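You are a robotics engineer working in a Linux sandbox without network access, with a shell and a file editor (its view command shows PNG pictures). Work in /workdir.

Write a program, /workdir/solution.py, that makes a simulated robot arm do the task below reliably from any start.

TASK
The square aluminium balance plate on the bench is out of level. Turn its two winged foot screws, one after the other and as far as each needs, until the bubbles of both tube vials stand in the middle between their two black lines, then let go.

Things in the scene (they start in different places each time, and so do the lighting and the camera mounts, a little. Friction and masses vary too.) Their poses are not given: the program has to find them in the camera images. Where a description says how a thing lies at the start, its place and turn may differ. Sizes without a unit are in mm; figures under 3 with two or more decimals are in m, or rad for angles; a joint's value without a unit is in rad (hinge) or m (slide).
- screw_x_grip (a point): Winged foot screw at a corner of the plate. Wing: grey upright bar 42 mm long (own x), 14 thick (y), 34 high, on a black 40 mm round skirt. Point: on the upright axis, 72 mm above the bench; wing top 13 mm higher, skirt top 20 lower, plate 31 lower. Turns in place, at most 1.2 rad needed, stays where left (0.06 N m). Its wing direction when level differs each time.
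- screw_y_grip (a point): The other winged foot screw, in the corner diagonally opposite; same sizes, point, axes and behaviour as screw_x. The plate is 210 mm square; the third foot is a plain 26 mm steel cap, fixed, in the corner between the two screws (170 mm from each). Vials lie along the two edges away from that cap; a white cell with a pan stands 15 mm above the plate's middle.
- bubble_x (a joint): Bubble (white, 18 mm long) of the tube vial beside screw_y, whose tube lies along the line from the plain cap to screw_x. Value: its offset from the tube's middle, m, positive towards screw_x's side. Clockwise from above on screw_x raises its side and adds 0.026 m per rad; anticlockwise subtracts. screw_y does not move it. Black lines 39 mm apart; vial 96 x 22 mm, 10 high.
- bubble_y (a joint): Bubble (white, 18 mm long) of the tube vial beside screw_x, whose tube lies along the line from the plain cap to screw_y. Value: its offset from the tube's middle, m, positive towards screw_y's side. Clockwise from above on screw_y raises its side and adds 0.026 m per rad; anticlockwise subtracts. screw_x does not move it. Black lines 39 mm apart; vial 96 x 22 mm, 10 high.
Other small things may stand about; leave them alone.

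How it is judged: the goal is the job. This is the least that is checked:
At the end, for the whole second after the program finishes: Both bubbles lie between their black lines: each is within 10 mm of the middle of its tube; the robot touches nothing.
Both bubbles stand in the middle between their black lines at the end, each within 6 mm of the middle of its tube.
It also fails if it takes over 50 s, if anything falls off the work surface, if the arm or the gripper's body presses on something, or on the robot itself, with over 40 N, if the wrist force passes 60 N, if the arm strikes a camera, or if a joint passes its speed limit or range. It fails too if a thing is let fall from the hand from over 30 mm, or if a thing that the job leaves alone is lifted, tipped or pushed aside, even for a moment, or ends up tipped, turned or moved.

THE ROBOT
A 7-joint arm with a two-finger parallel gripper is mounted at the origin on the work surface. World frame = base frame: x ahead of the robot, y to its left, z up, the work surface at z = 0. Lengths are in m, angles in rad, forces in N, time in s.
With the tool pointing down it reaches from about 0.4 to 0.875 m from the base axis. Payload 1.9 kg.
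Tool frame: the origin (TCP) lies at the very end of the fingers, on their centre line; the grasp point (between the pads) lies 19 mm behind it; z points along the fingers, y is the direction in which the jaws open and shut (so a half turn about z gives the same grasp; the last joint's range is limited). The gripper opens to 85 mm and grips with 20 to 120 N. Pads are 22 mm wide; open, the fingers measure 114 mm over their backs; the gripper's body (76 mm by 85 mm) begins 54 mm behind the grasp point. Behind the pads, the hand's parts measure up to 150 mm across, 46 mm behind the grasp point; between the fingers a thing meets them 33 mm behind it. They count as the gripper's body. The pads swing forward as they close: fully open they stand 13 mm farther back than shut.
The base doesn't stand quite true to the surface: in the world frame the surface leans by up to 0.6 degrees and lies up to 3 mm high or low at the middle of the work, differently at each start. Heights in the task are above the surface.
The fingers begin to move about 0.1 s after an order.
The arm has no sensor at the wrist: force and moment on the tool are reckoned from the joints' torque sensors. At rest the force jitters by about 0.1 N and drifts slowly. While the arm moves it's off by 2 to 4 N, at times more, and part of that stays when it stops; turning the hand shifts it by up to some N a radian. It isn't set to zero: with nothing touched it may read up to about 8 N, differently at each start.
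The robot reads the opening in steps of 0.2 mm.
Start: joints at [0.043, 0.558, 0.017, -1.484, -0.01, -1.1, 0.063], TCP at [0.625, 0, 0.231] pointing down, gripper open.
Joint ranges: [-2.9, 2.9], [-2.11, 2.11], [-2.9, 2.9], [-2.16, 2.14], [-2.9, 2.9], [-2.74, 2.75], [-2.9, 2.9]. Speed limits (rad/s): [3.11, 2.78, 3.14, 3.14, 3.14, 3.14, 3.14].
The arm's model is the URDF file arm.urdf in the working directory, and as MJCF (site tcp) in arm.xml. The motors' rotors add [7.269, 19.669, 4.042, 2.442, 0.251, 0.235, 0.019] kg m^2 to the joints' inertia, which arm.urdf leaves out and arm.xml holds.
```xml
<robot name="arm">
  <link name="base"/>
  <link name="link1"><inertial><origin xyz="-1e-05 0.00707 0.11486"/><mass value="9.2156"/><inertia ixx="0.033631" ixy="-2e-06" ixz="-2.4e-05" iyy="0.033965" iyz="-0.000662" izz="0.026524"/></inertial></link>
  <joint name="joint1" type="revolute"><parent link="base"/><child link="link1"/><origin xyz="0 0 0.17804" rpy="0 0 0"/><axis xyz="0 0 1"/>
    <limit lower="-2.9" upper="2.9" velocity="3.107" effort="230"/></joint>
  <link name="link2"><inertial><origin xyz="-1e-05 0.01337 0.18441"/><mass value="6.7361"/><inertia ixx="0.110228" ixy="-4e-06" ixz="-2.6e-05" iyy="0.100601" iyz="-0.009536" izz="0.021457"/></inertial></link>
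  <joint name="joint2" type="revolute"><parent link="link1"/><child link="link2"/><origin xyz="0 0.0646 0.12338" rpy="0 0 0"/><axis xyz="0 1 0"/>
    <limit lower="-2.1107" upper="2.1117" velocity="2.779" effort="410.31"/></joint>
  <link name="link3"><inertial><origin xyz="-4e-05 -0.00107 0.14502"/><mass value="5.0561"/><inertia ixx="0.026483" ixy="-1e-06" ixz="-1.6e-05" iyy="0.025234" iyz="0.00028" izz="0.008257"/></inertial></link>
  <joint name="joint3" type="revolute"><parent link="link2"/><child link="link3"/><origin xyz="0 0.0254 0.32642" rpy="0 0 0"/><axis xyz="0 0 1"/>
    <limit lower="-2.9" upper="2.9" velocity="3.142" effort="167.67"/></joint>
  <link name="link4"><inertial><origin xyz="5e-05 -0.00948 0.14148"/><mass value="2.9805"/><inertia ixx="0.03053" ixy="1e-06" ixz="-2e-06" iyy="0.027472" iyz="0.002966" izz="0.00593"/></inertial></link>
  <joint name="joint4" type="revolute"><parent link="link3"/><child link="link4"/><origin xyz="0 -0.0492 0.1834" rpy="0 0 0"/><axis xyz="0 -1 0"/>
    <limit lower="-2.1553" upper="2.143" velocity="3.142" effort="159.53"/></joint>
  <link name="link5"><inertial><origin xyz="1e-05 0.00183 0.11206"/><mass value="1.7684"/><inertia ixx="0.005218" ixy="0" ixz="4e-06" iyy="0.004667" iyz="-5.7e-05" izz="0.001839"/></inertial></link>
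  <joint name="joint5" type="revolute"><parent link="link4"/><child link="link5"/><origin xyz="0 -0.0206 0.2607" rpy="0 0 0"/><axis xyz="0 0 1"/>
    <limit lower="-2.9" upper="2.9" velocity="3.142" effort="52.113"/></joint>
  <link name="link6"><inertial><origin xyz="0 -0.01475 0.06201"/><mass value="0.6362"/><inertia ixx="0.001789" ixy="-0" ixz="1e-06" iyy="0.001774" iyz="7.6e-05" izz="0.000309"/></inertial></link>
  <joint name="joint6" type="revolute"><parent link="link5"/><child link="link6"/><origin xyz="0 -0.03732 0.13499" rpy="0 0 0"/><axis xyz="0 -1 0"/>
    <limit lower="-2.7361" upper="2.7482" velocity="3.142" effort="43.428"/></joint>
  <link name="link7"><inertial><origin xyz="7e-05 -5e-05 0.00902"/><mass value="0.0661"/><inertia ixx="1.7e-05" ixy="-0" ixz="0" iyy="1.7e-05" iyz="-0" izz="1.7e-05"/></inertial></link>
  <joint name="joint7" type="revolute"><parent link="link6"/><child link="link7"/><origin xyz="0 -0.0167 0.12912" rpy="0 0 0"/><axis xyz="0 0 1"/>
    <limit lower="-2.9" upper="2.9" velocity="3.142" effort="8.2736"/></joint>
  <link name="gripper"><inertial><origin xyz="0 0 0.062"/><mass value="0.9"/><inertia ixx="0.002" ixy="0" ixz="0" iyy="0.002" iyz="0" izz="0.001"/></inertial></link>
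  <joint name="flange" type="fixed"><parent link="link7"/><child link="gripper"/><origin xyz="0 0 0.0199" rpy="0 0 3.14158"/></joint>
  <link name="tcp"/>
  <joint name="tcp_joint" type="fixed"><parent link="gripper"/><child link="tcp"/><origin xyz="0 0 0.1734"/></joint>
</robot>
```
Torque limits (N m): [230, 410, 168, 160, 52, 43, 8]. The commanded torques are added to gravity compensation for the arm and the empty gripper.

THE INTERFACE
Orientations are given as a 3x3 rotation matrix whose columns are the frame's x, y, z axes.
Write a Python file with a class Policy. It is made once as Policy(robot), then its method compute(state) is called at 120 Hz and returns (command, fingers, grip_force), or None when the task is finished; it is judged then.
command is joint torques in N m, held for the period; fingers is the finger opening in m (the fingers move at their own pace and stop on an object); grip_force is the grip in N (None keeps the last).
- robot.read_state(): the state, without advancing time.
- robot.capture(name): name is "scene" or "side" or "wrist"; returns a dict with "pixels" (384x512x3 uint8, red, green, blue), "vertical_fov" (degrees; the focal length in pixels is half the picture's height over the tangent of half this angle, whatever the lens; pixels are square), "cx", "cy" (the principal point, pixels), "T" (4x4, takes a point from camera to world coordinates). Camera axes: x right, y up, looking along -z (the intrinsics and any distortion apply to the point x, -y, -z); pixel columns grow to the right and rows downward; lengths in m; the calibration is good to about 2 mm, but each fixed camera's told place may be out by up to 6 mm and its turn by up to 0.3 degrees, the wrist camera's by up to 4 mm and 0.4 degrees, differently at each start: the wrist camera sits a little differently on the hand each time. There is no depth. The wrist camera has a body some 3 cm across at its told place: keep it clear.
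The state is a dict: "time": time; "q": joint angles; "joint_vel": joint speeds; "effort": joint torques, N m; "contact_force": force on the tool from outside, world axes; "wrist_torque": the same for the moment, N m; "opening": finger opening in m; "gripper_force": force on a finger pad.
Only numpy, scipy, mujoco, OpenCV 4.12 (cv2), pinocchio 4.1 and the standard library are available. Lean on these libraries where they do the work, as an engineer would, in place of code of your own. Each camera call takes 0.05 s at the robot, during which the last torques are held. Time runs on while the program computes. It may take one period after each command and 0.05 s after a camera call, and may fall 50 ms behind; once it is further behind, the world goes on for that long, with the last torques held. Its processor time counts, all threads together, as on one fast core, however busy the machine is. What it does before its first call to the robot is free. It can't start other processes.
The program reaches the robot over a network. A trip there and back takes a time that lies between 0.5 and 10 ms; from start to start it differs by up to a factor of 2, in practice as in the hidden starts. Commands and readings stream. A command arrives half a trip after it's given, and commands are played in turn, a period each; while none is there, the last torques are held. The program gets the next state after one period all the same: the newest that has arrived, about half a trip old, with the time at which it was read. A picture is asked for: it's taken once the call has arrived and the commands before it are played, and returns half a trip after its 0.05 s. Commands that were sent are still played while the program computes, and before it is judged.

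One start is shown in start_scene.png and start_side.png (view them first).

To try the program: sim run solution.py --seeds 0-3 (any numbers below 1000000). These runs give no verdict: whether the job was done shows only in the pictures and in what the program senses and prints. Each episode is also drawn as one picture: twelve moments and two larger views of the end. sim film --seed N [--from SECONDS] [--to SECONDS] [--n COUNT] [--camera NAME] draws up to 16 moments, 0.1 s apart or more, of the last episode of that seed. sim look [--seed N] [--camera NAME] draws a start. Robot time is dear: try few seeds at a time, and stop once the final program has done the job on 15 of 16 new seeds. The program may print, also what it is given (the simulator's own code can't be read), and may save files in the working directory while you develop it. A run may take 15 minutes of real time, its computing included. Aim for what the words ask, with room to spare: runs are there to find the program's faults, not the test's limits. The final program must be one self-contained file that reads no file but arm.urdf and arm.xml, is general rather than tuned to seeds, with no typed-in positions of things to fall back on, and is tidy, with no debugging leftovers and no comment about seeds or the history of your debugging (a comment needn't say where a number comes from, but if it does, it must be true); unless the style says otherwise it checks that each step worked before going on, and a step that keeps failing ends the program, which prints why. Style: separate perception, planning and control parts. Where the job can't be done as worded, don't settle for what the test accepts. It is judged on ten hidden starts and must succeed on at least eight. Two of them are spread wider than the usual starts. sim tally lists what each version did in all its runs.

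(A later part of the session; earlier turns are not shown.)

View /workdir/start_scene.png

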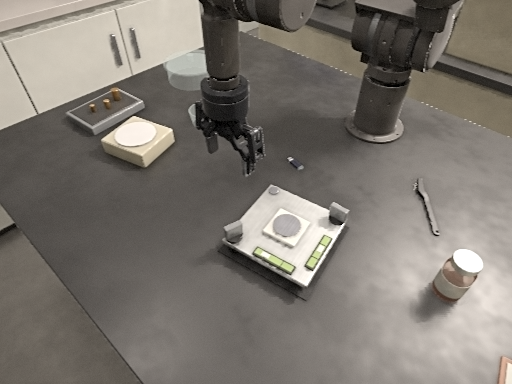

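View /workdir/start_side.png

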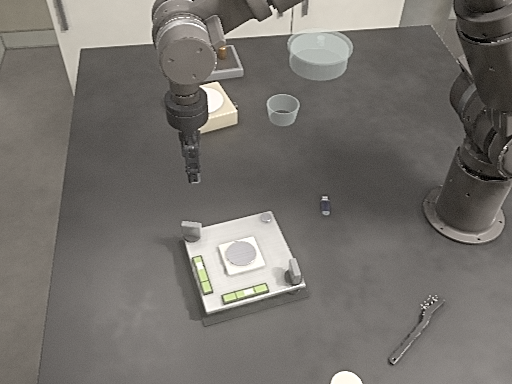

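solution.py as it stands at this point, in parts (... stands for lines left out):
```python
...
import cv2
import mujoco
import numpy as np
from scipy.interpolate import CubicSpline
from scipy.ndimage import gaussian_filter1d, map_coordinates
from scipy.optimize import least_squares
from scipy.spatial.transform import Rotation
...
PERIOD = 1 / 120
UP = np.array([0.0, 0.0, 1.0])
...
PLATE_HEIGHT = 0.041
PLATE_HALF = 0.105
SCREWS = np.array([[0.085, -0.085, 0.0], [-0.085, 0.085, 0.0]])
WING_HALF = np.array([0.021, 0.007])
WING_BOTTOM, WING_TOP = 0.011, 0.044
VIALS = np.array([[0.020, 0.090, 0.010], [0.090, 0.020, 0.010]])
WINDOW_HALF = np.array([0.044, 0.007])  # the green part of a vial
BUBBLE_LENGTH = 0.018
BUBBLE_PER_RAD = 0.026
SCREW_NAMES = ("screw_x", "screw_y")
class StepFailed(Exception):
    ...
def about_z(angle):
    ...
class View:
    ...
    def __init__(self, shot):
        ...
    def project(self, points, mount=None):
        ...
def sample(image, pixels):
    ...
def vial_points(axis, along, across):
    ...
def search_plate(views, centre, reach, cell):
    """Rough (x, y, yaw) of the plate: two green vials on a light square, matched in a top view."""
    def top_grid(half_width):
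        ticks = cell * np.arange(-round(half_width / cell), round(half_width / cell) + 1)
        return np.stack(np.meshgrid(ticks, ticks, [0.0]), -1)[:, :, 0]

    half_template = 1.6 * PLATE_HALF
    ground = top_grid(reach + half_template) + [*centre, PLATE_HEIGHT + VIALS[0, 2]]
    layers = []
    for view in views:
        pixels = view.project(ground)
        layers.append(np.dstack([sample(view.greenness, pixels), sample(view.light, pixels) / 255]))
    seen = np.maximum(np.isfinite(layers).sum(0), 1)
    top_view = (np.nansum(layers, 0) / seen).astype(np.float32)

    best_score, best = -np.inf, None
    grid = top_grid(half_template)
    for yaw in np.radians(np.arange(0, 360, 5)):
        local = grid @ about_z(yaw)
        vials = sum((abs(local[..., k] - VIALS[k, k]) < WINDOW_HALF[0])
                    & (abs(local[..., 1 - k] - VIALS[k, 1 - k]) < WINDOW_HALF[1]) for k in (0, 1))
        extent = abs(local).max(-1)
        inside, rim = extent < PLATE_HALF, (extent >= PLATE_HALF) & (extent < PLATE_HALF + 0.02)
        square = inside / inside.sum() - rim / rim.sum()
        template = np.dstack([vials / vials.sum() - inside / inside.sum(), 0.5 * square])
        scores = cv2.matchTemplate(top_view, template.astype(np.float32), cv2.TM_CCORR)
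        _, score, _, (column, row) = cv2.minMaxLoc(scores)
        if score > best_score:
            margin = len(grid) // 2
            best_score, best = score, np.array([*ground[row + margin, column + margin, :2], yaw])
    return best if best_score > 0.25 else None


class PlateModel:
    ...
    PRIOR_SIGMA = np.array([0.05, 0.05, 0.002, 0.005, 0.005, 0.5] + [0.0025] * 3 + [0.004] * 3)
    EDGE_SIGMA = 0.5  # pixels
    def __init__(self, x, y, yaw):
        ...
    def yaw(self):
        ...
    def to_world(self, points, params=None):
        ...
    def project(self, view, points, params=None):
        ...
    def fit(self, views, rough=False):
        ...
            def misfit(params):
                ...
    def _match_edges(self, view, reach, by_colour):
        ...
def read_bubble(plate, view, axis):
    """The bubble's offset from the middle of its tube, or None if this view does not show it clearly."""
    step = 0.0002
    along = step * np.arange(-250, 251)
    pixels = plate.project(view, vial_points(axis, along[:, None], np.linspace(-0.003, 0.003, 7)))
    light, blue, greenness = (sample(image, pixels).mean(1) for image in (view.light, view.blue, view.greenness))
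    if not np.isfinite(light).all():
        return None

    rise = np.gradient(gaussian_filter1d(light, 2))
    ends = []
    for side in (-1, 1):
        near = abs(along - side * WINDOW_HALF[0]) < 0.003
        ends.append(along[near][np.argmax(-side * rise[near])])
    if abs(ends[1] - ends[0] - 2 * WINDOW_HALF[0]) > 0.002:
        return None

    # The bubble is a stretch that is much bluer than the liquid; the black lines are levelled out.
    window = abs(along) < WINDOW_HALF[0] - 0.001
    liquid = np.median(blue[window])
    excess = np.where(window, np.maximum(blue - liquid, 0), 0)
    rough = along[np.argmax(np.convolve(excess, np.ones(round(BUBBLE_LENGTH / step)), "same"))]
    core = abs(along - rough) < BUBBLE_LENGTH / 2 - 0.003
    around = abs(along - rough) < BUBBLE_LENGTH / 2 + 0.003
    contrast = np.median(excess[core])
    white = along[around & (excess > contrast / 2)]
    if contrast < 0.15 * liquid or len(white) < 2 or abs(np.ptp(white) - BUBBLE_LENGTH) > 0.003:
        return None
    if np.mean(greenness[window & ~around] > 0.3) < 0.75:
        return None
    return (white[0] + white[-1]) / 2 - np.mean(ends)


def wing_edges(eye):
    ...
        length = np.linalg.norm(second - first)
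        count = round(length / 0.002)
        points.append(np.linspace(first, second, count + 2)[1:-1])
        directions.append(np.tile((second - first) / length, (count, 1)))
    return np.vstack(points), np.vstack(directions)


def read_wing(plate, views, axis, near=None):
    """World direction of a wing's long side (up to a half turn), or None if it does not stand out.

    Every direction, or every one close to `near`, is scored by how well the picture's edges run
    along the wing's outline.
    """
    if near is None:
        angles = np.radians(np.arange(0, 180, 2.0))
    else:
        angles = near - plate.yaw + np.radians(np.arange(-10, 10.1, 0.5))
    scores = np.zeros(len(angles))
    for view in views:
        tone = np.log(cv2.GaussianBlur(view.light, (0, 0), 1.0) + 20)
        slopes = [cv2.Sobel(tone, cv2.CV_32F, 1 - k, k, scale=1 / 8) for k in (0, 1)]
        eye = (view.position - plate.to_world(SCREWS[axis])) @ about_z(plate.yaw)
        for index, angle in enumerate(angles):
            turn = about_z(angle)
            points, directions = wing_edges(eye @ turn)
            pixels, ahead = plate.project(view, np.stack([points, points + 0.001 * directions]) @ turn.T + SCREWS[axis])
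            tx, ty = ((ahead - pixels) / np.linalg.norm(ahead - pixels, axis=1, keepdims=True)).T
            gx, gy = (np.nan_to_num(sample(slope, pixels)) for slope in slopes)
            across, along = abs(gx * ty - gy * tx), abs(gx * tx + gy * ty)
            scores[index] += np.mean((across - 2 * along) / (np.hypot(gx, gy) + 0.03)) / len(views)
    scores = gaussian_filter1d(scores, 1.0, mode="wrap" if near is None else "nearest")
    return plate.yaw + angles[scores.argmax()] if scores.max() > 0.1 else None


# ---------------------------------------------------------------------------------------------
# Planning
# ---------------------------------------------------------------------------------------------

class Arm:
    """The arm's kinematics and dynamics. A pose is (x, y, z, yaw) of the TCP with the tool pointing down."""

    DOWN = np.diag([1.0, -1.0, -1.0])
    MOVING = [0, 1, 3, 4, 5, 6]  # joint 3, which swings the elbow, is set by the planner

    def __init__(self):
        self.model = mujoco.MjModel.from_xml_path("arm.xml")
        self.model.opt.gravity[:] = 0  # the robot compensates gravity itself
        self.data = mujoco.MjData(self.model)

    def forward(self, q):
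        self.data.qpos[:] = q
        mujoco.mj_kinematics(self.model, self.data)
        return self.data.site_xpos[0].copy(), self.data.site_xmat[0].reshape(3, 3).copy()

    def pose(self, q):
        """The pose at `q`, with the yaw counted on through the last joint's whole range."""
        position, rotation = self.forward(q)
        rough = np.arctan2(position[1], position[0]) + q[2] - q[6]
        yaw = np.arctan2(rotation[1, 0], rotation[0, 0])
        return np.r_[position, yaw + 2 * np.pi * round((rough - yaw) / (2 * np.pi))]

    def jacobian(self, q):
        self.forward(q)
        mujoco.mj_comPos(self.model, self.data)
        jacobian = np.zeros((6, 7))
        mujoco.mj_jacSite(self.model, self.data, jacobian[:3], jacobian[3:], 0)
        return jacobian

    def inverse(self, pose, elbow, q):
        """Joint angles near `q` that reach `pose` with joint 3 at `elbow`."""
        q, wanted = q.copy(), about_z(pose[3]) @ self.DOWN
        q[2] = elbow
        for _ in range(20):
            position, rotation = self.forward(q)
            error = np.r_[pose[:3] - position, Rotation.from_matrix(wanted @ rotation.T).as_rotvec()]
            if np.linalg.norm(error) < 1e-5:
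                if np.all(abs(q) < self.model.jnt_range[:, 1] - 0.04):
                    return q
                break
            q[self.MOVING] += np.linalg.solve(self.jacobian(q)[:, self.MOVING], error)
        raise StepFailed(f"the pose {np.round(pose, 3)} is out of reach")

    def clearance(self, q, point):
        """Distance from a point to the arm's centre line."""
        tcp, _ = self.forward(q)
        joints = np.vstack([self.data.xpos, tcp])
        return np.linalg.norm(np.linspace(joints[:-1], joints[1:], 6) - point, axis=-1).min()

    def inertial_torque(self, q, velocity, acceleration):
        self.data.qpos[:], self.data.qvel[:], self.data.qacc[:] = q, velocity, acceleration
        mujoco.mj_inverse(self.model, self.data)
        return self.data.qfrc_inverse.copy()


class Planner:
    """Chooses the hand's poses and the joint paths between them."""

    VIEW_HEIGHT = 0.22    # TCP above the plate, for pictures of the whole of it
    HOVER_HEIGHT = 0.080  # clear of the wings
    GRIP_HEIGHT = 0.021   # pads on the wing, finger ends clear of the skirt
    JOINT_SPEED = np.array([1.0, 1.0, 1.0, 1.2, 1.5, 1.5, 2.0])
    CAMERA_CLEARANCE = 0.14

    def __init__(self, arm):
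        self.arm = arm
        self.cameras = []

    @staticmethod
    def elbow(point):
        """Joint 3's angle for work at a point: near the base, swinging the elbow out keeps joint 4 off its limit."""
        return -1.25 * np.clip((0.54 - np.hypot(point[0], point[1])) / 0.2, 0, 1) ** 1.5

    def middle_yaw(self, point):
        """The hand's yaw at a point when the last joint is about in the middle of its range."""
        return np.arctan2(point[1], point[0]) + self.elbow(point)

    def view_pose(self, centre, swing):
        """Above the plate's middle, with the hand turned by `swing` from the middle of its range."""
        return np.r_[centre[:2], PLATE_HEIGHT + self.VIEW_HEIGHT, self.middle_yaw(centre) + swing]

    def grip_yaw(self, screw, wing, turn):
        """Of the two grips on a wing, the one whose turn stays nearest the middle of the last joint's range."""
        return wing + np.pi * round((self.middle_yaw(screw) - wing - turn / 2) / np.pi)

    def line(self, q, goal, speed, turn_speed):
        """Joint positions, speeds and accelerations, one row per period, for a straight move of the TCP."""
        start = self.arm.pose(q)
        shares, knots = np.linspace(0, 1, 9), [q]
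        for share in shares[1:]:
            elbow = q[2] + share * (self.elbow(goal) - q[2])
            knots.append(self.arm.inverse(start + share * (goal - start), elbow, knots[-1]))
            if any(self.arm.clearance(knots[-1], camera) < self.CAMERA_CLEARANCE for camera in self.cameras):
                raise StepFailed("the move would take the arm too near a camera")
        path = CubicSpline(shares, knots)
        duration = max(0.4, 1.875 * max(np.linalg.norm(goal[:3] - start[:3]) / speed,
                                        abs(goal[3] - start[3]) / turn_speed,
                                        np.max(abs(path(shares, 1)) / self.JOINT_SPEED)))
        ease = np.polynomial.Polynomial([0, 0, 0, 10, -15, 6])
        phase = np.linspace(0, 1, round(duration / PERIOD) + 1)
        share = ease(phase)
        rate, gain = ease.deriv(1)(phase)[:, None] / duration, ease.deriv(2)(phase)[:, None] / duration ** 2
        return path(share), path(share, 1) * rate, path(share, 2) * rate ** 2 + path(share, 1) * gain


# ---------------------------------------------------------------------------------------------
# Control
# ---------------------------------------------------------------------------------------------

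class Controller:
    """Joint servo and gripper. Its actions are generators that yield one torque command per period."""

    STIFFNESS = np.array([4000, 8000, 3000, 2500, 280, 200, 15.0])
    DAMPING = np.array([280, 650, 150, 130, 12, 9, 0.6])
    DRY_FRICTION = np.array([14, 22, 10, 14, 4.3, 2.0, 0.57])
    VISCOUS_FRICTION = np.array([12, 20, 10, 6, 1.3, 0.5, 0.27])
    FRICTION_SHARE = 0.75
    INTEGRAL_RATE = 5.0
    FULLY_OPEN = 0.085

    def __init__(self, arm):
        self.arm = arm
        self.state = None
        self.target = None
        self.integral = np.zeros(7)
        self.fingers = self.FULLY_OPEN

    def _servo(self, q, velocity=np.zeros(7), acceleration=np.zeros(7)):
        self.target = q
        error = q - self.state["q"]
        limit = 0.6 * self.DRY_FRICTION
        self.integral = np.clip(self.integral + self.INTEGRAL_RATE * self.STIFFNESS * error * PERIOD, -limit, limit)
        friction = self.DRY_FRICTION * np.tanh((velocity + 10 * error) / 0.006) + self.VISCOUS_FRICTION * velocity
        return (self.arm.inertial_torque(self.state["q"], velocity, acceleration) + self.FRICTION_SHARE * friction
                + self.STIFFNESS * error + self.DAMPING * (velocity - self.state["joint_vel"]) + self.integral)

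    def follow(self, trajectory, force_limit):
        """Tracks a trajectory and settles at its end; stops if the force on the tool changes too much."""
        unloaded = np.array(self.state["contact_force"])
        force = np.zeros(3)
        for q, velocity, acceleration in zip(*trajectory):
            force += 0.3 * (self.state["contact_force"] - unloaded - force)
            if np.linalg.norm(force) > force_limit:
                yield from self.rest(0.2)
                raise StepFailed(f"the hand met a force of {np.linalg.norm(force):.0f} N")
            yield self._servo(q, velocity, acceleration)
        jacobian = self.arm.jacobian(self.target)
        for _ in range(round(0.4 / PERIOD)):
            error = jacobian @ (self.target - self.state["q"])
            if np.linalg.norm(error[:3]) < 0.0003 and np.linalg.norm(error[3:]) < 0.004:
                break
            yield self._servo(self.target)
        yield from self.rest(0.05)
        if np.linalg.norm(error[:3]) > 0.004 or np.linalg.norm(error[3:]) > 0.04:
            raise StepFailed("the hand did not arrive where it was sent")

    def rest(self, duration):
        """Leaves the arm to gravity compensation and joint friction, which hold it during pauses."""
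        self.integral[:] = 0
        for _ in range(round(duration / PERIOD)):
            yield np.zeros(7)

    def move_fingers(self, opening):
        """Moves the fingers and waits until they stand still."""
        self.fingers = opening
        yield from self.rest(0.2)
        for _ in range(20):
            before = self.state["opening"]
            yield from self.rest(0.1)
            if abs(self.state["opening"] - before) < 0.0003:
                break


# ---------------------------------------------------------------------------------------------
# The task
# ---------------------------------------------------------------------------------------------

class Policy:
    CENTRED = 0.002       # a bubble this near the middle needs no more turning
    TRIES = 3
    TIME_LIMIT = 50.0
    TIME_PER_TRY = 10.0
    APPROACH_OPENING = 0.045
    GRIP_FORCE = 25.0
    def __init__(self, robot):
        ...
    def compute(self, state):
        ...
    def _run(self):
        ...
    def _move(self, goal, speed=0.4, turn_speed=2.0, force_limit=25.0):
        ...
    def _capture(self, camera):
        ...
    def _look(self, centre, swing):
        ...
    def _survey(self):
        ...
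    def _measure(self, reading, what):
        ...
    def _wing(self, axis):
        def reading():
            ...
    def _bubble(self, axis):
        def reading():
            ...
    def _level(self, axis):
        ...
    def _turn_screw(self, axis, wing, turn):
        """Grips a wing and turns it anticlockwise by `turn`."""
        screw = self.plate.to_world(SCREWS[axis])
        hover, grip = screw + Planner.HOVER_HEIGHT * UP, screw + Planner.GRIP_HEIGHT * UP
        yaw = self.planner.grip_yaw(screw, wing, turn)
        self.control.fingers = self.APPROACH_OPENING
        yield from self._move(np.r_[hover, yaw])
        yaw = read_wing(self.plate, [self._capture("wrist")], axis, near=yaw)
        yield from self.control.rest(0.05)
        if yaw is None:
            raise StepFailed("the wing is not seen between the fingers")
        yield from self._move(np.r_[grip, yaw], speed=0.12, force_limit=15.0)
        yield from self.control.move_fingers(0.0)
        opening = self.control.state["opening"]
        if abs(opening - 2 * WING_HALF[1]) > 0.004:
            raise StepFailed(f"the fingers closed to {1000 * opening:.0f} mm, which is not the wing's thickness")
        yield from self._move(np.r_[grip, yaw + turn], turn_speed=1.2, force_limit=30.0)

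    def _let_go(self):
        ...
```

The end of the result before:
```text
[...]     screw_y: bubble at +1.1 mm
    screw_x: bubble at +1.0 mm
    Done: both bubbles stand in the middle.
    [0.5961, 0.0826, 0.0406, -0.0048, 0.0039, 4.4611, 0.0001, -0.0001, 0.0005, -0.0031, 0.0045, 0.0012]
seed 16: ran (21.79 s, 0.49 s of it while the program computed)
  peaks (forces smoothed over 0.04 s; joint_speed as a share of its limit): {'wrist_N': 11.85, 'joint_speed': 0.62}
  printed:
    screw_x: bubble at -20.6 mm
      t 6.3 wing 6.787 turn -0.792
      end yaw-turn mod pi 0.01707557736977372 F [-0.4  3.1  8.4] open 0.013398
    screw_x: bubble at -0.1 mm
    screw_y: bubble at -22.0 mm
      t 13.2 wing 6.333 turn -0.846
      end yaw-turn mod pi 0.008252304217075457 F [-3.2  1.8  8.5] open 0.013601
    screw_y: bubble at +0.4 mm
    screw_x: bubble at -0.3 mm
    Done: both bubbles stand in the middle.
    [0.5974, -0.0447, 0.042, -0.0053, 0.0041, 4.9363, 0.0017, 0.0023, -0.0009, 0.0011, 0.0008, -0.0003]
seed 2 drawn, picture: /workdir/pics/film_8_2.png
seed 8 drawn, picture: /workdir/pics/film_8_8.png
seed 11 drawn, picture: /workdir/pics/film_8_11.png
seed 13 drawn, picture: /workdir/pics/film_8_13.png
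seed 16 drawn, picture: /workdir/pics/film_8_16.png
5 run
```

```bash
cd /workdir; cat > ov.py <<'E'
import pickle,glob,sys
from solution import *
rows=[]
for f in sorted(glob.glob('d/r*.pkl'))[int(sys.argv[1]):][:int(sys.argv[2])]:
    S,L,x=pickle.load(open(f,'rb')); m=PlateModel(0,0,0); m.params=x; row=[]; ax=0
    for s in S[2:]:
        v=View(s)
        if v.position[2]<.33:
            ax=int(np.argmin([np.linalg.norm(m.to_world(c)-v.position+.082*v.rotation[:,1]) for c in SCREWS]))
            i=np.searchsorted(L[:,0],s['time']); yaw=Arm().pose(L[i,8:15])[3]; w=read_wing(m,[v],ax,near=yaw)
            R=about_z(w-m.yaw); eye=(v.position-m.to_world(SCREWS[ax]))@about_z(w); p,_=wing_edges(eye); uv=m.project(v,p@R.T+SCREWS[ax])
            c=uv.mean(0).astype(int); im=cv2.resize(s['pixels'][c[1]-60:c[1]+60,c[0]-60:c[0]+60,::-1],None,fx=3,fy=3,interpolation=cv2.INTER_CUBIC)
            for u in (uv-c+60.5)*3: cv2.circle(im,tuple(u.astype(int).tolist()),1,(0,0,255))
            row.append(im)
    row=(row+[np.zeros((360,360,3),np.uint8)]*2)[:2]
    a=np.arange(-180,180)*.0003; b=np.arange(-45,45)*.0003; vi=[]
    for s in (S[3],S[-1]):
      for ax in (0,1): vi.append(cv2.remap(s['pixels'][...,::-1].copy(),m.project(View(s),vial_points(ax,a[None],b[:,None])).astype('f4'),None,cv2.INTER_CUBIC))
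    rows.append(np.vstack(row+vi))
    W=[View(s) for s in S[2:] if s['T'][2,3]>.33]
    print([[None if r is None else round(r*1000,1).item() for r in [read_bubble(m,v,ax) for v in W]] for ax in (0,1)])
cv2.imwrite('m.png',np.hstack(rows))
E
python ov.py -5 5
```

View /workdir/m.png

```text
[[-4.3, -3.8, -3.8, 0.7, 0.7], [-22.3, -22.4, -22.1, -22.4, 0.3]]
[[-25.3, -24.9, -24.6, 1.2, 1.0], [-25.0, -25.1, -24.7, -25.0, 1.1]]
[[-18.6, -18.9, -19.1, 0.4, 0.5], [-27.6, -27.3, -27.4, -27.7, 0.3]]
[[10.0, 10.5, 9.9, 0.2, 0.6], [-26.8, -26.2, -26.3, -26.8, 0.5]]
[[-20.7, -20.6, -20.2, 0.0, -0.3], [-21.9, -22.1, -22.4, -22.1, 0.4]]
```

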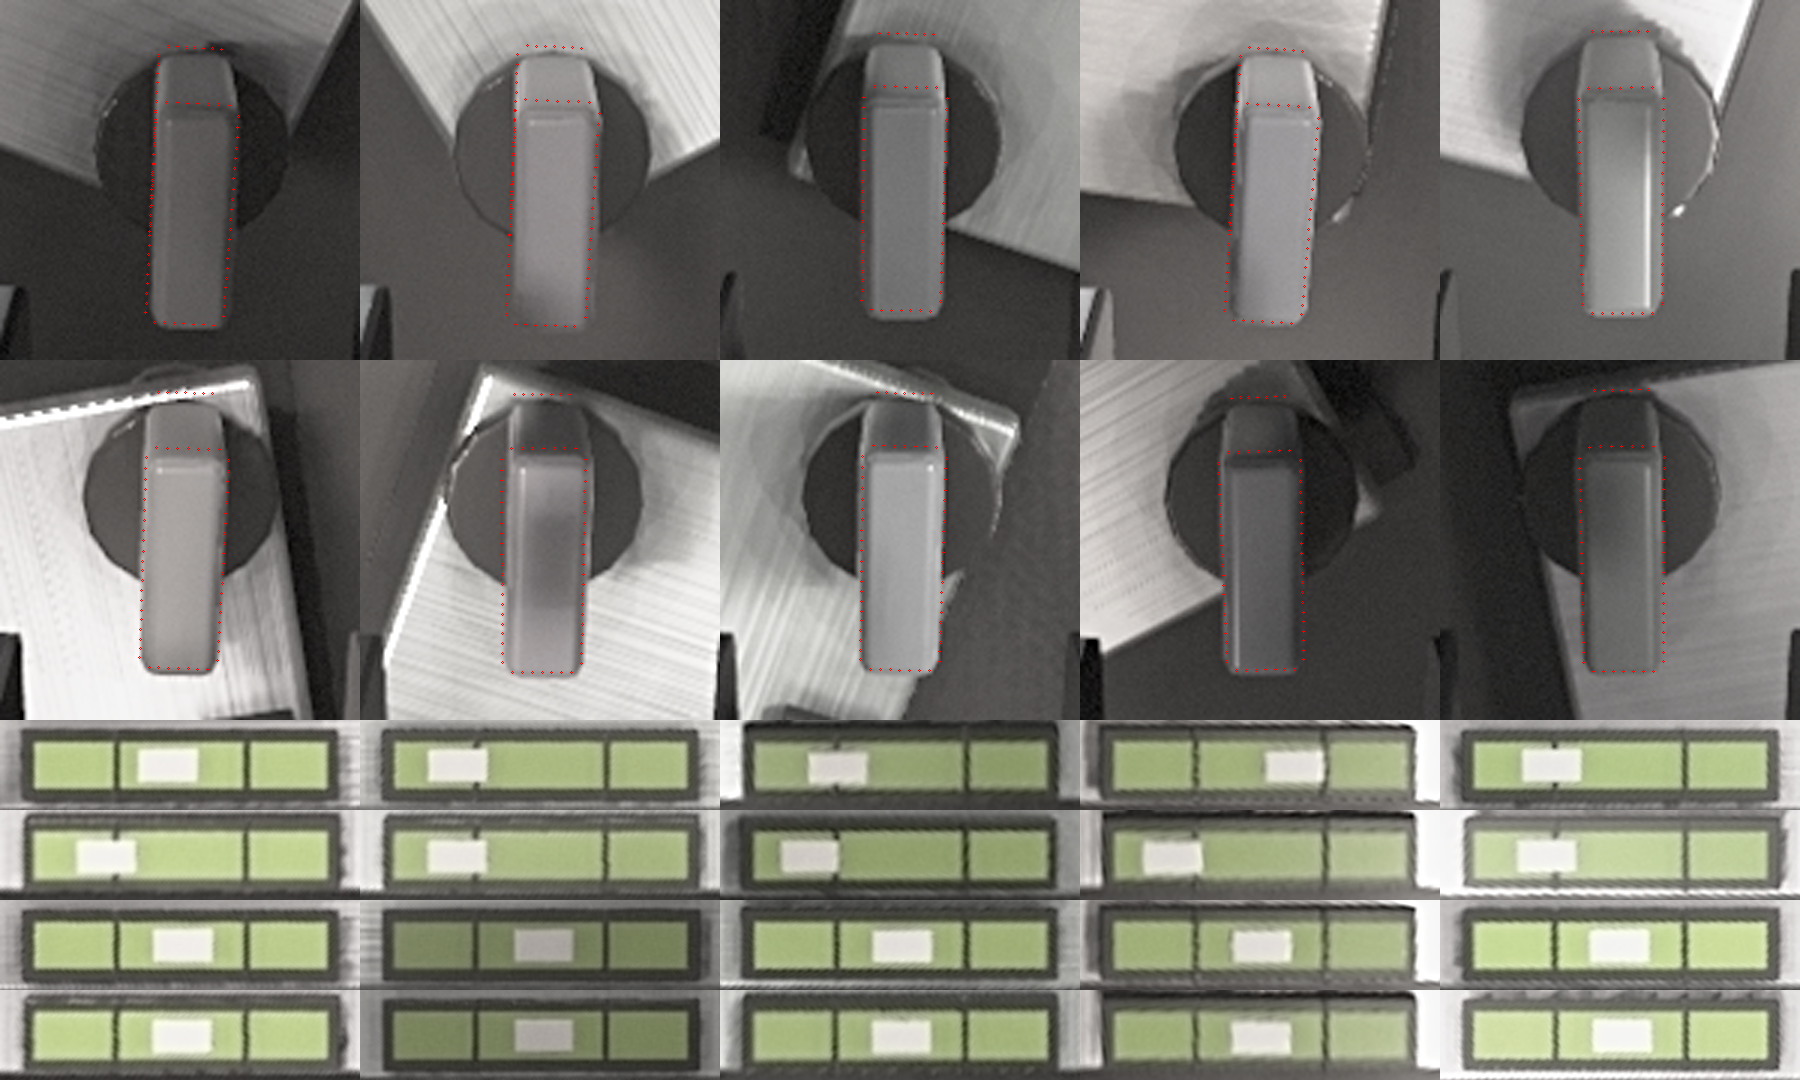

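```bash
cd /workdir; cat > st.py <<'E'
import pickle,glob
src=open('solution.py').read().replace("    return best if best_score","    SC.append(best_score)\n    return best if best_score").replace("    return plate.yaw + angles[","    SC.append(scores.max())\n    return plate.yaw + angles[")
SC=[]; exec(src); rng=np.random.default_rng(0)
D={'plain':lambda i:i,'dark':lambda i:i*.45+rng.normal(0,3,i.shape),'bright':lambda i:i*1.35,'haze':lambda i:i*.55+105,'warm':lambda i:i*[1.1,1,.85],'cold':lambda i:i*[.9,1,1.15]}
for n,d in D.items():
  print(n)
  for f in sorted(glob.glob('d/r*.pkl'))[-7:]:
    S,L,x=pickle.load(open(f,'rb')); V=[View(dict(s,pixels=np.clip(d(s['pixels'].astype(float)),0,255).astype('u1'))) for s in S[:5]]; SC.clear()
    r0=search_plate(V[:2],[.625,0],.35,.005); r=search_plate(V[2:],x[:2],.15,.004)
    if r is None: print(' none',SC); continue
    m=PlateModel(*r); ag=m.fit(V[2:],True); w=[read_wing(m,V[2:],a) for a in (0,1)]; sc=np.round(SC,2)
    one=[round(np.degrees((u-w[a]+1.57)%np.pi-1.57)) if (u:=read_wing(m,[v],a)) is not None and w[a] is not None else None for a in (0,1) for v in V[2:]]
    print(' ',None if r0 is None else ((r0-x[[0,1,5]])[:2]*1e3).round(),sc,round(ag,2),((m.params-x)[:3]*1e3).round(1),np.round(w,2),one,[None if (b:=read_bubble(m,v,a)) is None else round(float(b)*1e3) for a in (0,1) for v in V[2:]])
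E
python st.py
cat solution.py devtail.py > fault.py; cat >> fault.py <<'E'
_Q=Policy
class Policy(_Q):
    n=0
    def _survey(s):
        yield from super()._survey()
        if s.plate.params[1]>.1:
            for sw in (-1.5,2.2):
                p=np.array([.35,0.05,.12]); yield from s._move(np.r_[p,s.planner.middle_yaw(p)+sw]); print('near',np.round(s.control.state['q'],2),np.round(s.control.state['contact_force'],1))
            yield from s._move(s.planner.view_pose(s.plate.params,0))
    def _turn_screw(s,axis,wing,turn):
        s.n+=1; keep=s.plate.params.copy()
        if s.plate.params[1]>.1:
            if s.n==1: turn*=-.8
        elif s.n==1:
            globals()['_rw']=read_wing; globals()['read_wing']=lambda *a,near=None:near
            s.plate.params[:2]+=.025*np.array([-np.sin(wing),np.cos(wing)])
        try: yield from super()._turn_screw(axis,wing,turn)
        finally:
            s.plate.params=keep
            if '_rw' in globals(): globals()['read_wing']=_rw
E
sim run fault.py --seeds 1,3
```

```text
plain
  [ 8. 13.] [0.59 0.72 0.24 0.31] 1.0 [ 0.  -0.3 -1.7] [6.04 7.01] [0, 2, 10, 0, 0, None] [-4, -4, -4, -22, -22, -22]
  [3. 8.] [0.7  0.56 0.23 0.26] 1.0 [0. 0. 0.] [3.25 4.05] [-2, 2, 0, 0, 0, 2] [-10, -10, -10, -21, -21, -20]
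  [ 8. 13.] [0.59 0.72 0.37 0.38] 1.0 [-0.  0.  0.] [6.07 7.01] [-2, 0, 2, 0, 2, 2] [-4, -4, -4, -22, -22, -22]
  [-1.  7.] [0.76 0.71 0.37 0.33] 0.99 [ 0.  0. -0.] [7.08 6.38] [-2, -2, 2, -2, 2, -2] [-25, -25, -25, -25, -25, -25]
  [6. 2.] [0.46 0.73 0.34 0.15] 1.0 [-0.1 -0.   0.1] [2.3  2.34] [-2, -2, 0, -2, None, 0] [-19, -19, -19, -28, -27, -28]
  [3. 4.] [0.47 0.65 0.25 0.28] 0.99 [-0. -0. -0.] [4.8  4.14] [0, 2, -2, 0, 2, 0] [10, 11, 10, -27, -26, -26]
  [ 8. -0.] [0.46 0.68 0.33 0.37] 0.98 [ 0.  -0.  -0.1] [6.79 6.37] [0, 0, None, 2, -4, 0] [-21, -21, -20, -22, -22, -22]
dark
  [ 3. 13.] [0.4  0.48 0.35 0.36] 1.0 [-0.   0.1  0.1] [6.07 7.01] [-2, 0, 2, 0, 0, 4] [-4, -4, -4, -22, -22, -22]
  [3. 8.] [0.44 0.38 0.2  0.2 ] 0.99 [-0.  -0.  -0.1] [3.25 4.09] [None, None, 0, -2, 0, 2] [-10, -10, -10, -21, -21, -20]
  [ 8. 13.] [0.42 0.48 0.34 0.35] 1.0 [-0. -0.  0.] [6.07 7.01] [-2, 0, 4, 0, 2, 2] [-4, -4, -4, -22, -22, -22]
  [-1.  2.] [0.47 0.44 0.31 0.29] 0.99 [-0.  -0.  -0.1] [7.08 6.38] [-2, -2, 2, 0, 4, -2] [-25, -25, -25, -25, -25, -25]
  [ 6. -3.] [0.28 0.45 0.31 0.12] 1.0 [-0.  -0.   0.1] [2.3 2.3] [-2, -2, 0, 0, None, None] [-19, -19, -19, -28, -27, -27]
  [3. 4.] [0.32 0.43 0.21 0.25] 0.99 [ 0.  0. -0.] [4.8  4.14] [0, 2, -2, 0, 2, 2] [10, 10, 10, -27, -26, -26]
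  [3. 5.] [0.3  0.45 0.3  0.35] 0.98 [-0.  -0.  -0.1] [6.79 6.37] [0, 0, None, 2, -4, 0] [-21, -21, -20, -22, -22, -22]
bright
  [ 8. 18.] [0.33 0.48 0.37 0.38] 1.0 [-0.1  0.2 -0.1] [6.07 7.01] [-2, 0, 4, 0, 0, 4] [-4, None, None, -22, None, None]
  [ 3. 13.] [0.41 0.46 0.23 0.28] 1.0 [0.1 0.  0.1] [3.25 4.05] [0, 0, 0, 0, 0, 0] [-10, -10, None, None, -21, None]
  [ 8. 18.] [0.33 0.48 0.36 0.38] 1.0 [-0.   0.1 -0.1] [6.07 7.01] [-2, 0, 2, 0, 0, 4] [-4, None, None, -22, None, None]
  [4. 7.] [0.42 0.61 0.38 0.33] 0.99 [-0.  0. -0.] [7.08 6.35] [-2, -2, 2, 2, 4, 0] [-25, -25, None, -25, -25, None]
seed 1: ran (38.07 s, 0.56 s of it while the program computed)
  peaks (forces smoothed over 0.04 s; joint_speed as a share of its limit): {'wrist_N': 9.38, 'joint_speed': 0.63}
  printed:
    near [ 0.92  0.87 -1.12 -2.06  1.03 -0.94  1.69] [-4.4  0.8  0.2]
    near [ 0.92  0.87 -1.12 -2.06  1.03 -0.94 -2.01] [1.5 0.1 1.1]
    screw_x: bubble at -9.9 mm
      t 16.0 wing 3.248 turn 0.305
      end yaw-turn mod pi -0.008354564570410172 F [ 1.2 -7.8  6.4] open 0.013398
    screw_x: bubble at -17.3 mm
      t 22.9 wing 3.597 turn -0.665
      end yaw-turn mod pi -0.06282571429395745 F [-0.  -2.5  5. ] open 0.013398
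    screw_x: bubble at +0.3 mm
    screw_y: bubble at -21.2 mm
      t 29.7 wing 4.050 turn -0.815
      end yaw-turn mod pi -0.010168352546449988 F [ 7.8 -8.7  0.7] open 0.013398
    screw_y: bubble at +0.6 mm
    screw_x: bubble at +0.4 mm
    Done: both bubbles stand in the middle.
    [0.6321, 0.1173, 0.0396, -0.001, 0.0117, 3.1419, 0.0035, -0.0006, 0.0023, 0.0046, -0.0019, -0.0011]
seed 3: stopped at 8.93 s: the force at the wrist passed 60 N (8.93 s, 0.4 s of it while the program computed)
  peaks (forces smoothed over 0.04 s; joint_speed as a share of its limit): {'wrist_N': 62.38, 'joint_speed': 0.63}
  printed:
    screw_x: bubble at -4.1 mm
      t 6.2 wing 2.894 turn -0.158
seed 1 drawn, picture: /workdir/pics/film_10_1.png
seed 3 drawn, picture: /workdir/pics/film_10_3.png
2 run
Traceback (most recent call last):
  File "/workdir/st.py", line 13, in <module>
    print(' ',None if r0 is None else ((r0-x[[0,1,5]])[:2]*1e3).round(),sc,round(ag,2),((m.params-x)[:3]*1e3).round(1),np.round(w,2),one,[None if (b:=read_bubble(m,v,a)) is None else round(float(b)*1e3) for a in (0,1) for v in V[2:]])
                                                                                                                       ~~~~~~~~^^^^^
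TypeError: unsupported operand type(s) for *: 'NoneType' and 'float'
```

```bash
cd /workdir; cat > st2.py <<'E'
import pickle,glob
for floor,bl in ((0.03,1.0),(0.015,1.0),(0.008,1.0),(0.015,.5)):
  src=open('solution.py').read().replace("    return plate.yaw + angles[","    SC.append(scores)\n    return plate.yaw + angles[").replace("+ 0.03))",f"+ {floor}))").replace("(0, 0), 1.0)",f"(0, 0), {bl})")
  SC=[]; exec(src); out={'multi':[],'one':[],'hover':[]}
  def mg(m,V,a):
    read_wing(m,V,a); s=SC[-1]; k=s.argmax(); return s.max(),np.roll(s,-k)[8:-8].max()
  for f in sorted(glob.glob('d/r*.pkl')):
    S,L,x=pickle.load(open(f,'rb')); V=[View(s) for s in S[2:]]; m=PlateModel(0,0,0); m.params=x
    for a in (0,1):
        out['multi'].append(mg(m,V[:3],a)); out['one']+=[mg(m,[v],a) for v in V[:3]]
    for v in V:
        if v.position[2]<.33: out['hover'].append(mg(m,[v],int(np.argmin([np.linalg.norm(m.to_world(c)-v.position+.082*v.rotation[:,1]) for c in SCREWS]))))
  print(floor,bl)
  for k,o in out.items(): o=np.array(o); print(' ',k,'peak',np.sort(o[:,0])[:5].round(2),'false',np.sort(o[:,1])[-4:].round(2),'gap',np.sort(o[:,0]-o[:,1])[:4].round(2))
E
python st2.py
```

```text
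0.03 1.0
  multi peak [0.14 0.22 0.23 0.25 0.25] false [-0.    0.02  0.02  0.03] gap [0.17 0.22 0.27 0.28]
  one peak [0.06 0.06 0.11 0.11 0.12] false [0.05 0.06 0.1  0.13] gap [0.05 0.09 0.12 0.13]
  hover peak [0.22 0.23 0.23 0.26 0.3 ] false [-0.03 -0.02  0.03  0.04] gap [0.28 0.31 0.34 0.35]
0.015 1.0
  multi peak [0.16 0.25 0.26 0.28 0.29] false [-0.01  0.02  0.02  0.02] gap [0.17 0.26 0.32 0.34]
  one peak [0.06 0.08 0.12 0.13 0.14] false [0.06 0.06 0.15 0.15] gap [0.06 0.12 0.14 0.16]
  hover peak [0.24 0.25 0.26 0.29 0.34] false [-0.06 -0.04  0.02  0.03] gap [0.32 0.35 0.37 0.41]
0.008 1.0
  multi peak [0.17 0.27 0.28 0.3  0.31] false [-0.01  0.01  0.02  0.02] gap [0.19 0.28 0.36 0.38]
  one peak [0.04 0.08 0.13 0.14 0.15] false [0.06 0.07 0.15 0.17] gap [0.06 0.16 0.17 0.18]
  hover peak [0.24 0.25 0.29 0.31 0.36] false [-0.07 -0.07  0.01  0.02] gap [0.35 0.39 0.41 0.46]
0.015 0.5
  multi peak [0.15 0.24 0.26 0.26 0.3 ] false [0.   0.   0.01 0.02] gap [0.17 0.25 0.33 0.34]
  one peak [0.06 0.08 0.11 0.12 0.14] false [0.07 0.07 0.1  0.16] gap [0.01 0.09 0.1  0.12]
  hover peak [0.22 0.23 0.26 0.3  0.3 ] false [-0.07 -0.06 -0.03  0.02] gap [0.32 0.34 0.39 0.43]
```

```bash
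cd /workdir; python - <<'E'
s=open('solution.py').read()
def rep(a,b):
    global s
    assert s.count(a)==1,a
    s=s.replace(a,b)
rep("def read_wing(plate, views, axis, near=None):","def read_wing(plate, views, axis):")
rep("Every direction, or every one close to `near`, is scored by how well the picture's edges run\n    along the wing's outline.","Every direction is scored by how well the picture's edges run along the wing's outline.")
rep("""    if near is None:
        angles = np.radians(np.arange(0, 180, 2.0))
    else:
        angles = near - plate.yaw + np.radians(np.arange(-10, 10.1, 0.5))
""","    angles = np.radians(np.arange(180))\n")
rep("+ 0.03))","+ 0.015))")
rep("""    scores = gaussian_filter1d(scores, 1.0, mode="wrap" if near is None else "nearest")
    return plate.yaw + angles[scores.argmax()] if scores.max() > 0.1 else None
""","""    scores = gaussian_filter1d(scores, 1.0, mode="wrap")
    best = scores.argmax()
    rival = np.roll(scores, -best)[16:-15].max()
    return plate.yaw + angles[best] if scores[best] > max(rival, 0) + 0.08 else None
""")
rep("light, blue, greenness = (sample(image, pixels).mean(1) for image in (view.light, view.blue, view.greenness))","light, blue = (sample(image, pixels).mean(1) for image in (view.light, view.blue))")
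rep("if np.mean(greenness[window & ~around] > 0.3) < 0.75:\n        return None","if np.mean(excess[window & ~around] > contrast / 2) > 0.15:  # glare, or a second white patch\n        return None")
rep("contrast < 0.15 * liquid","contrast < 0.1 * liquid")
rep("stops if the force on the tool changes too much","backs off if the force on the tool changes too much")
rep("""        for q, velocity, acceleration in zip(*trajectory):
            force += 0.3 * (self.state["contact_force"] - unloaded - force)
            if np.linalg.norm(force) > force_limit:
                yield from self.rest(0.2)
""","""        for index, (q, velocity, acceleration) in enumerate(zip(*trajectory)):
            force += 0.5 * (self.state["contact_force"] - unloaded - force)
            if np.linalg.norm(force) > force_limit:
                self.integral[:] = 0
                for back in np.minimum(np.arange(40), 20):
                    yield self._servo(trajectory[0][max(index - back, 0)])
                yield from self.rest(0.05)
""")
rep("""    HOVER_HEIGHT = 0.080  # clear of the wings
""","""    HOVER_HEIGHT = 0.080  # clear of the wings
    ENTRY_HEIGHT = 0.056  # just above a wing; the fingers go slowly from here
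""")
rep("""        hover, grip = screw + Planner.HOVER_HEIGHT * UP, screw + Planner.GRIP_HEIGHT * UP
""","""        hover, entry, grip = screw + np.outer([Planner.HOVER_HEIGHT, Planner.ENTRY_HEIGHT, Planner.GRIP_HEIGHT], UP)
""")
rep("""        yaw = read_wing(self.plate, [self._capture("wrist")], axis, near=yaw)
        yield from self.control.rest(0.05)
        if yaw is None:
            raise StepFailed("the wing is not seen between the fingers")
        yield from self._move(np.r_[grip, yaw], speed=0.12, force_limit=15.0)
""","""        wing = read_wing(self.plate, [self._capture("wrist")], axis)
        yield from self.control.rest(0.05)
        if wing is None or abs(np.sin(wing - yaw)) > 0.4:
            raise StepFailed("the wing is not seen between the fingers")
        yaw = wing + np.pi * round((yaw - wing) / np.pi)
        yield from self._move(np.r_[entry, yaw], speed=0.12)
        yield from self._move(np.r_[grip, yaw], speed=0.045, force_limit=12.0)
""")
rep("TIME_PER_TRY = 10.0","TIME_PER_TRY = 11.0")
open('solution.py','w').write(s)
s=open('st.py').read().replace("np.round(w,2)","[None if u is None else round(float(u),2) for u in w]").replace("'plain':lambda i:i,","")
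open('st.py','w').write(s)
f=open('fault.py').read(); f=f[f.index('_Q=Policy'):].replace("lambda *a,near=None:near","lambda *a:wing")
open('fault.py','w').write(open('solution.py').read()+open('devtail.py').read()+f)
E
python st.py; sim run fault.py --seeds 3
```

```text
dark
  [3. 8.] [0.46 0.38 0.23 0.27] 0.99 [-0.   0.1  0. ] [3.25, 4.07] [-3, 2, 0, -1, -1, 2] [-10, -10, -10, -21, -21, -20]
  [ 8. 13.] [0.41 0.48 0.41 0.41] 1.0 [-0.  0.  0.] [6.05, 7.03] [-2, 1, 3, -1, 0, 2] [-4, -4, -4, -22, -22, -22]
  [-1.  7.] [0.52 0.44 0.38 0.35] 0.98 [ 0.  -0.  -0.1] [7.08, 6.38] [-1, -1, 2, 1, 4, -3] [-25, -25, -25, -25, -25, -25]
  [ 1. -3.] [0.3  0.46 0.35 0.1 ] 1.0 [-0.1  0.   0. ] [2.29, 2.34] [0, -2, 2, -2, None, 2] [-18, -19, -19, -28, -27, -27]
  [3. 4.] [0.33 0.44 0.23 0.28] 0.97 [-0.  -0.1  0. ] [4.82, 4.15] [-1, 1, -4, 0, 0, 0] [10, 10, 10, -27, -26, -26]
  [ 8. -0.] [0.3  0.44 0.36 0.4 ] 0.97 [-0. -0. -0.] [6.79, 6.37] [0, 0, None, 3, 0, -1] [-21, -21, -20, -22, -22, -22]
  [3. 8.] [0.46 0.37 0.23 0.28] 0.98 [0.1 0.1 0.2] [3.25, 4.05] [-2, 2, 0, -1, 1, 1] [-10, -10, -10, -21, -21, -20]
bright
  [ 3. 13.] [0.41 0.46 0.27 0.32] 1.0 [0.1 0.  0.1] [3.25, 4.05] [-1, 1, 0, 0, 1, 0] [-10, -10, -10, -21, -21, -20]
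  [ 8. 18.] [0.33 0.48 0.41 0.43] 1.0 [-0.   0.1 -0.1] [6.07, 7.03] [-3, 0, 3, -1, 0, 3] [-4, -4, -4, -22, -22, -22]
  [4. 7.] [0.42 0.61 0.43 0.37] 0.99 [-0.  0. -0.] [7.08, 6.36] [-2, -1, 2, 2, 5, -2] [-25, -25, -25, -25, -25, -25]
  [6. 2.] [ 0.33  0.8   0.25 -0.01] 1.0 [-0.4  0.3 -1.1] [2.3, None] [None, 0, 0, None, None, None] [-18, -19, -19, -28, -27, -27]
  None [0.25 0.55 0.29 0.35] 1.0 [0.1 0.  0.1] [4.8, 4.15] [-1, 1, -3, -1, 0, 0] [10, 10, 10, -27, -26, -26]
  [8. 5.] [0.32 0.43 0.37 0.45] 0.99 [-0.2  0.1  0.3] [6.79, 6.35] [0, 0, None, 3, -2, 0] [-21, -21, -20, -22, -22, None]
  [ 3. 13.] [0.41 0.46 0.26 0.32] 1.0 [0.2 0.1 0.3] [3.25, 4.05] [-1, 1, 0, 0, 0, 1] [-10, -10, -10, -21, -21, -21]
haze
  [3. 8.] [0.37 0.29 0.22 0.25] 1.0 [ 0. -0. -0.] [3.25, 4.05] [-2, 1, 0, 0, 1, 3] [-10, -10, -10, -21, -21, -20]
  [ 8. 13.] [0.32 0.37 0.36 0.37] 1.0 [-0.  0.  0.] [6.05, 7.03] [-2, 0, 4, -1, 0, 2] [-4, -4, -4, -22, -22, -22]
  [-1.  2.] [0.41 0.35 0.34 0.31] 0.98 [ 0.  -0.  -0.1] [7.08, 6.36] [-2, -1, 2, 0, 4, -2] [-25, -25, -25, -25, -25, -25]
  None [0.24 0.36 0.32 0.15] 1.0 [-0.  -0.   0.1] [2.3, 2.32] [-1, -3, 1, -1, None, 1] [-19, -19, -19, -28, -27, -27]
  [3. 4.] [0.25 0.33 0.23 0.28] 0.98 [ 0.  0. -0.] [4.78, 4.15] [0, 2, -3, 0, 1, 0] [10, 10, 10, -27, -26, -26]
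  None [0.24 0.35 0.33 0.35] 0.98 [ 0.  -0.  -0.1] [6.79, 6.37] [0, 0, None, 3, -4, 0] [-21, -21, -20, -22, -22, -22]
  [3. 8.] [0.37 0.29 0.22 0.25] 1.0 [0.1 0.1 0.2] [3.25, 4.05] [-2, 2, 0, 0, 1, 1] [-10, -10, -10, -21, -21, -20]
warm
 none [0.20761042833328247, 0.18163663148880005]
 none [0.2142457813024521, 0.19865819811820984]
 none [0.23940204083919525, 0.19658790528774261]
 none [0.16564805805683136, 0.1925278604030609]
 none [0.19895251095294952, 0.17759424448013306]
 none [0.22231373190879822, 0.18456414341926575]
 none [0.20761042833328247, 0.18181808292865753]
cold
  [3. 8.] [0.58 0.47 0.27 0.3 ] 0.99 [-0.1  0.  -0. ] [3.25, 4.05] [-3, 1, 0, 0, 1, 4] [-10, -10, -10, -21, -21, -20]
  [ 8. 18.] [0.57 0.63 0.43 0.43] 1.0 [-0.  0.  0.] [6.05, 7.03] [-2, 1, 4, -1, 0, 2] [-4, -4, -4, -22, -22, -22]
  [-1.  7.] [0.58 0.61 0.42 0.36] 0.98 [-0. -0. -0.] [7.08, 6.36] [-2, -1, 2, 1, 5, -3] [-25, -25, -25, -25, -25, -25]
  [6. 2.] [0.28 0.61 0.27 0.01] 1.0 [-0.2  0.2 -0.4] [2.32, None] [4, -1, -1, None, None, None] [-18, -19, -19, -28, -27, -27]
  [8. 4.] [0.4  0.54 0.27 0.34] 0.99 [ 0.  -0.  -0.1] [4.8, 4.15] [-1, 2, -3, 0, 0, 0] [10, 11, 10, -27, -26, -26]
  [8. 5.] [0.37 0.5  0.37 0.43] 0.97 [ 0.   0.  -0.1] [6.79, 6.37] [0, 0, None, 3, -4, -1] [-21, -20, -20, -22, -22, -22]
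  [3. 8.] [0.58 0.47 0.27 0.3 ] 0.99 [-0.   0.1  0.2] [3.25, 4.05] [-2, 1, 0, -1, 1, 4] [-10, -10, -10, -21, -21, -20]
seed 3: ran (31.88 s, 0.7 s of it while the program computed)
  peaks (forces smoothed over 0.04 s; joint_speed as a share of its limit): {'wrist_N': 24.41, 'joint_speed': 0.63}
  printed:
    screw_x: bubble at -4.1 mm
      t 6.3 wing 2.877 turn -0.158
    screw_x: the hand met a force of 22 N
    screw_x: bubble at -4.1 mm
      t 12.2 wing 2.772 turn -0.158
      end yaw-turn mod pi 0.10642865599353568 F [ 0.9 -6.6  7.7] open 0.013398
    screw_x: bubble at -0.1 mm
    screw_y: bubble at -22.8 mm
      t 20.3 wing 1.480 turn -0.877
      end yaw-turn mod pi 0.05210475101936107 F [-1.5 -1.3 12. ] open 0.013398
    screw_y: bubble at -0.2 mm
    screw_x: bubble at -0.3 mm
    Done: both bubbles stand in the middle.
    [0.5879, 0.024, 0.0403, 0.0072, -0.0086, 0.5905, 0.0002, -0.0004, 0.0011, -0.0002, -0.0043, -0.001]
seed 3 drawn, picture: /workdir/pics/film_11_3.png
1 run
```

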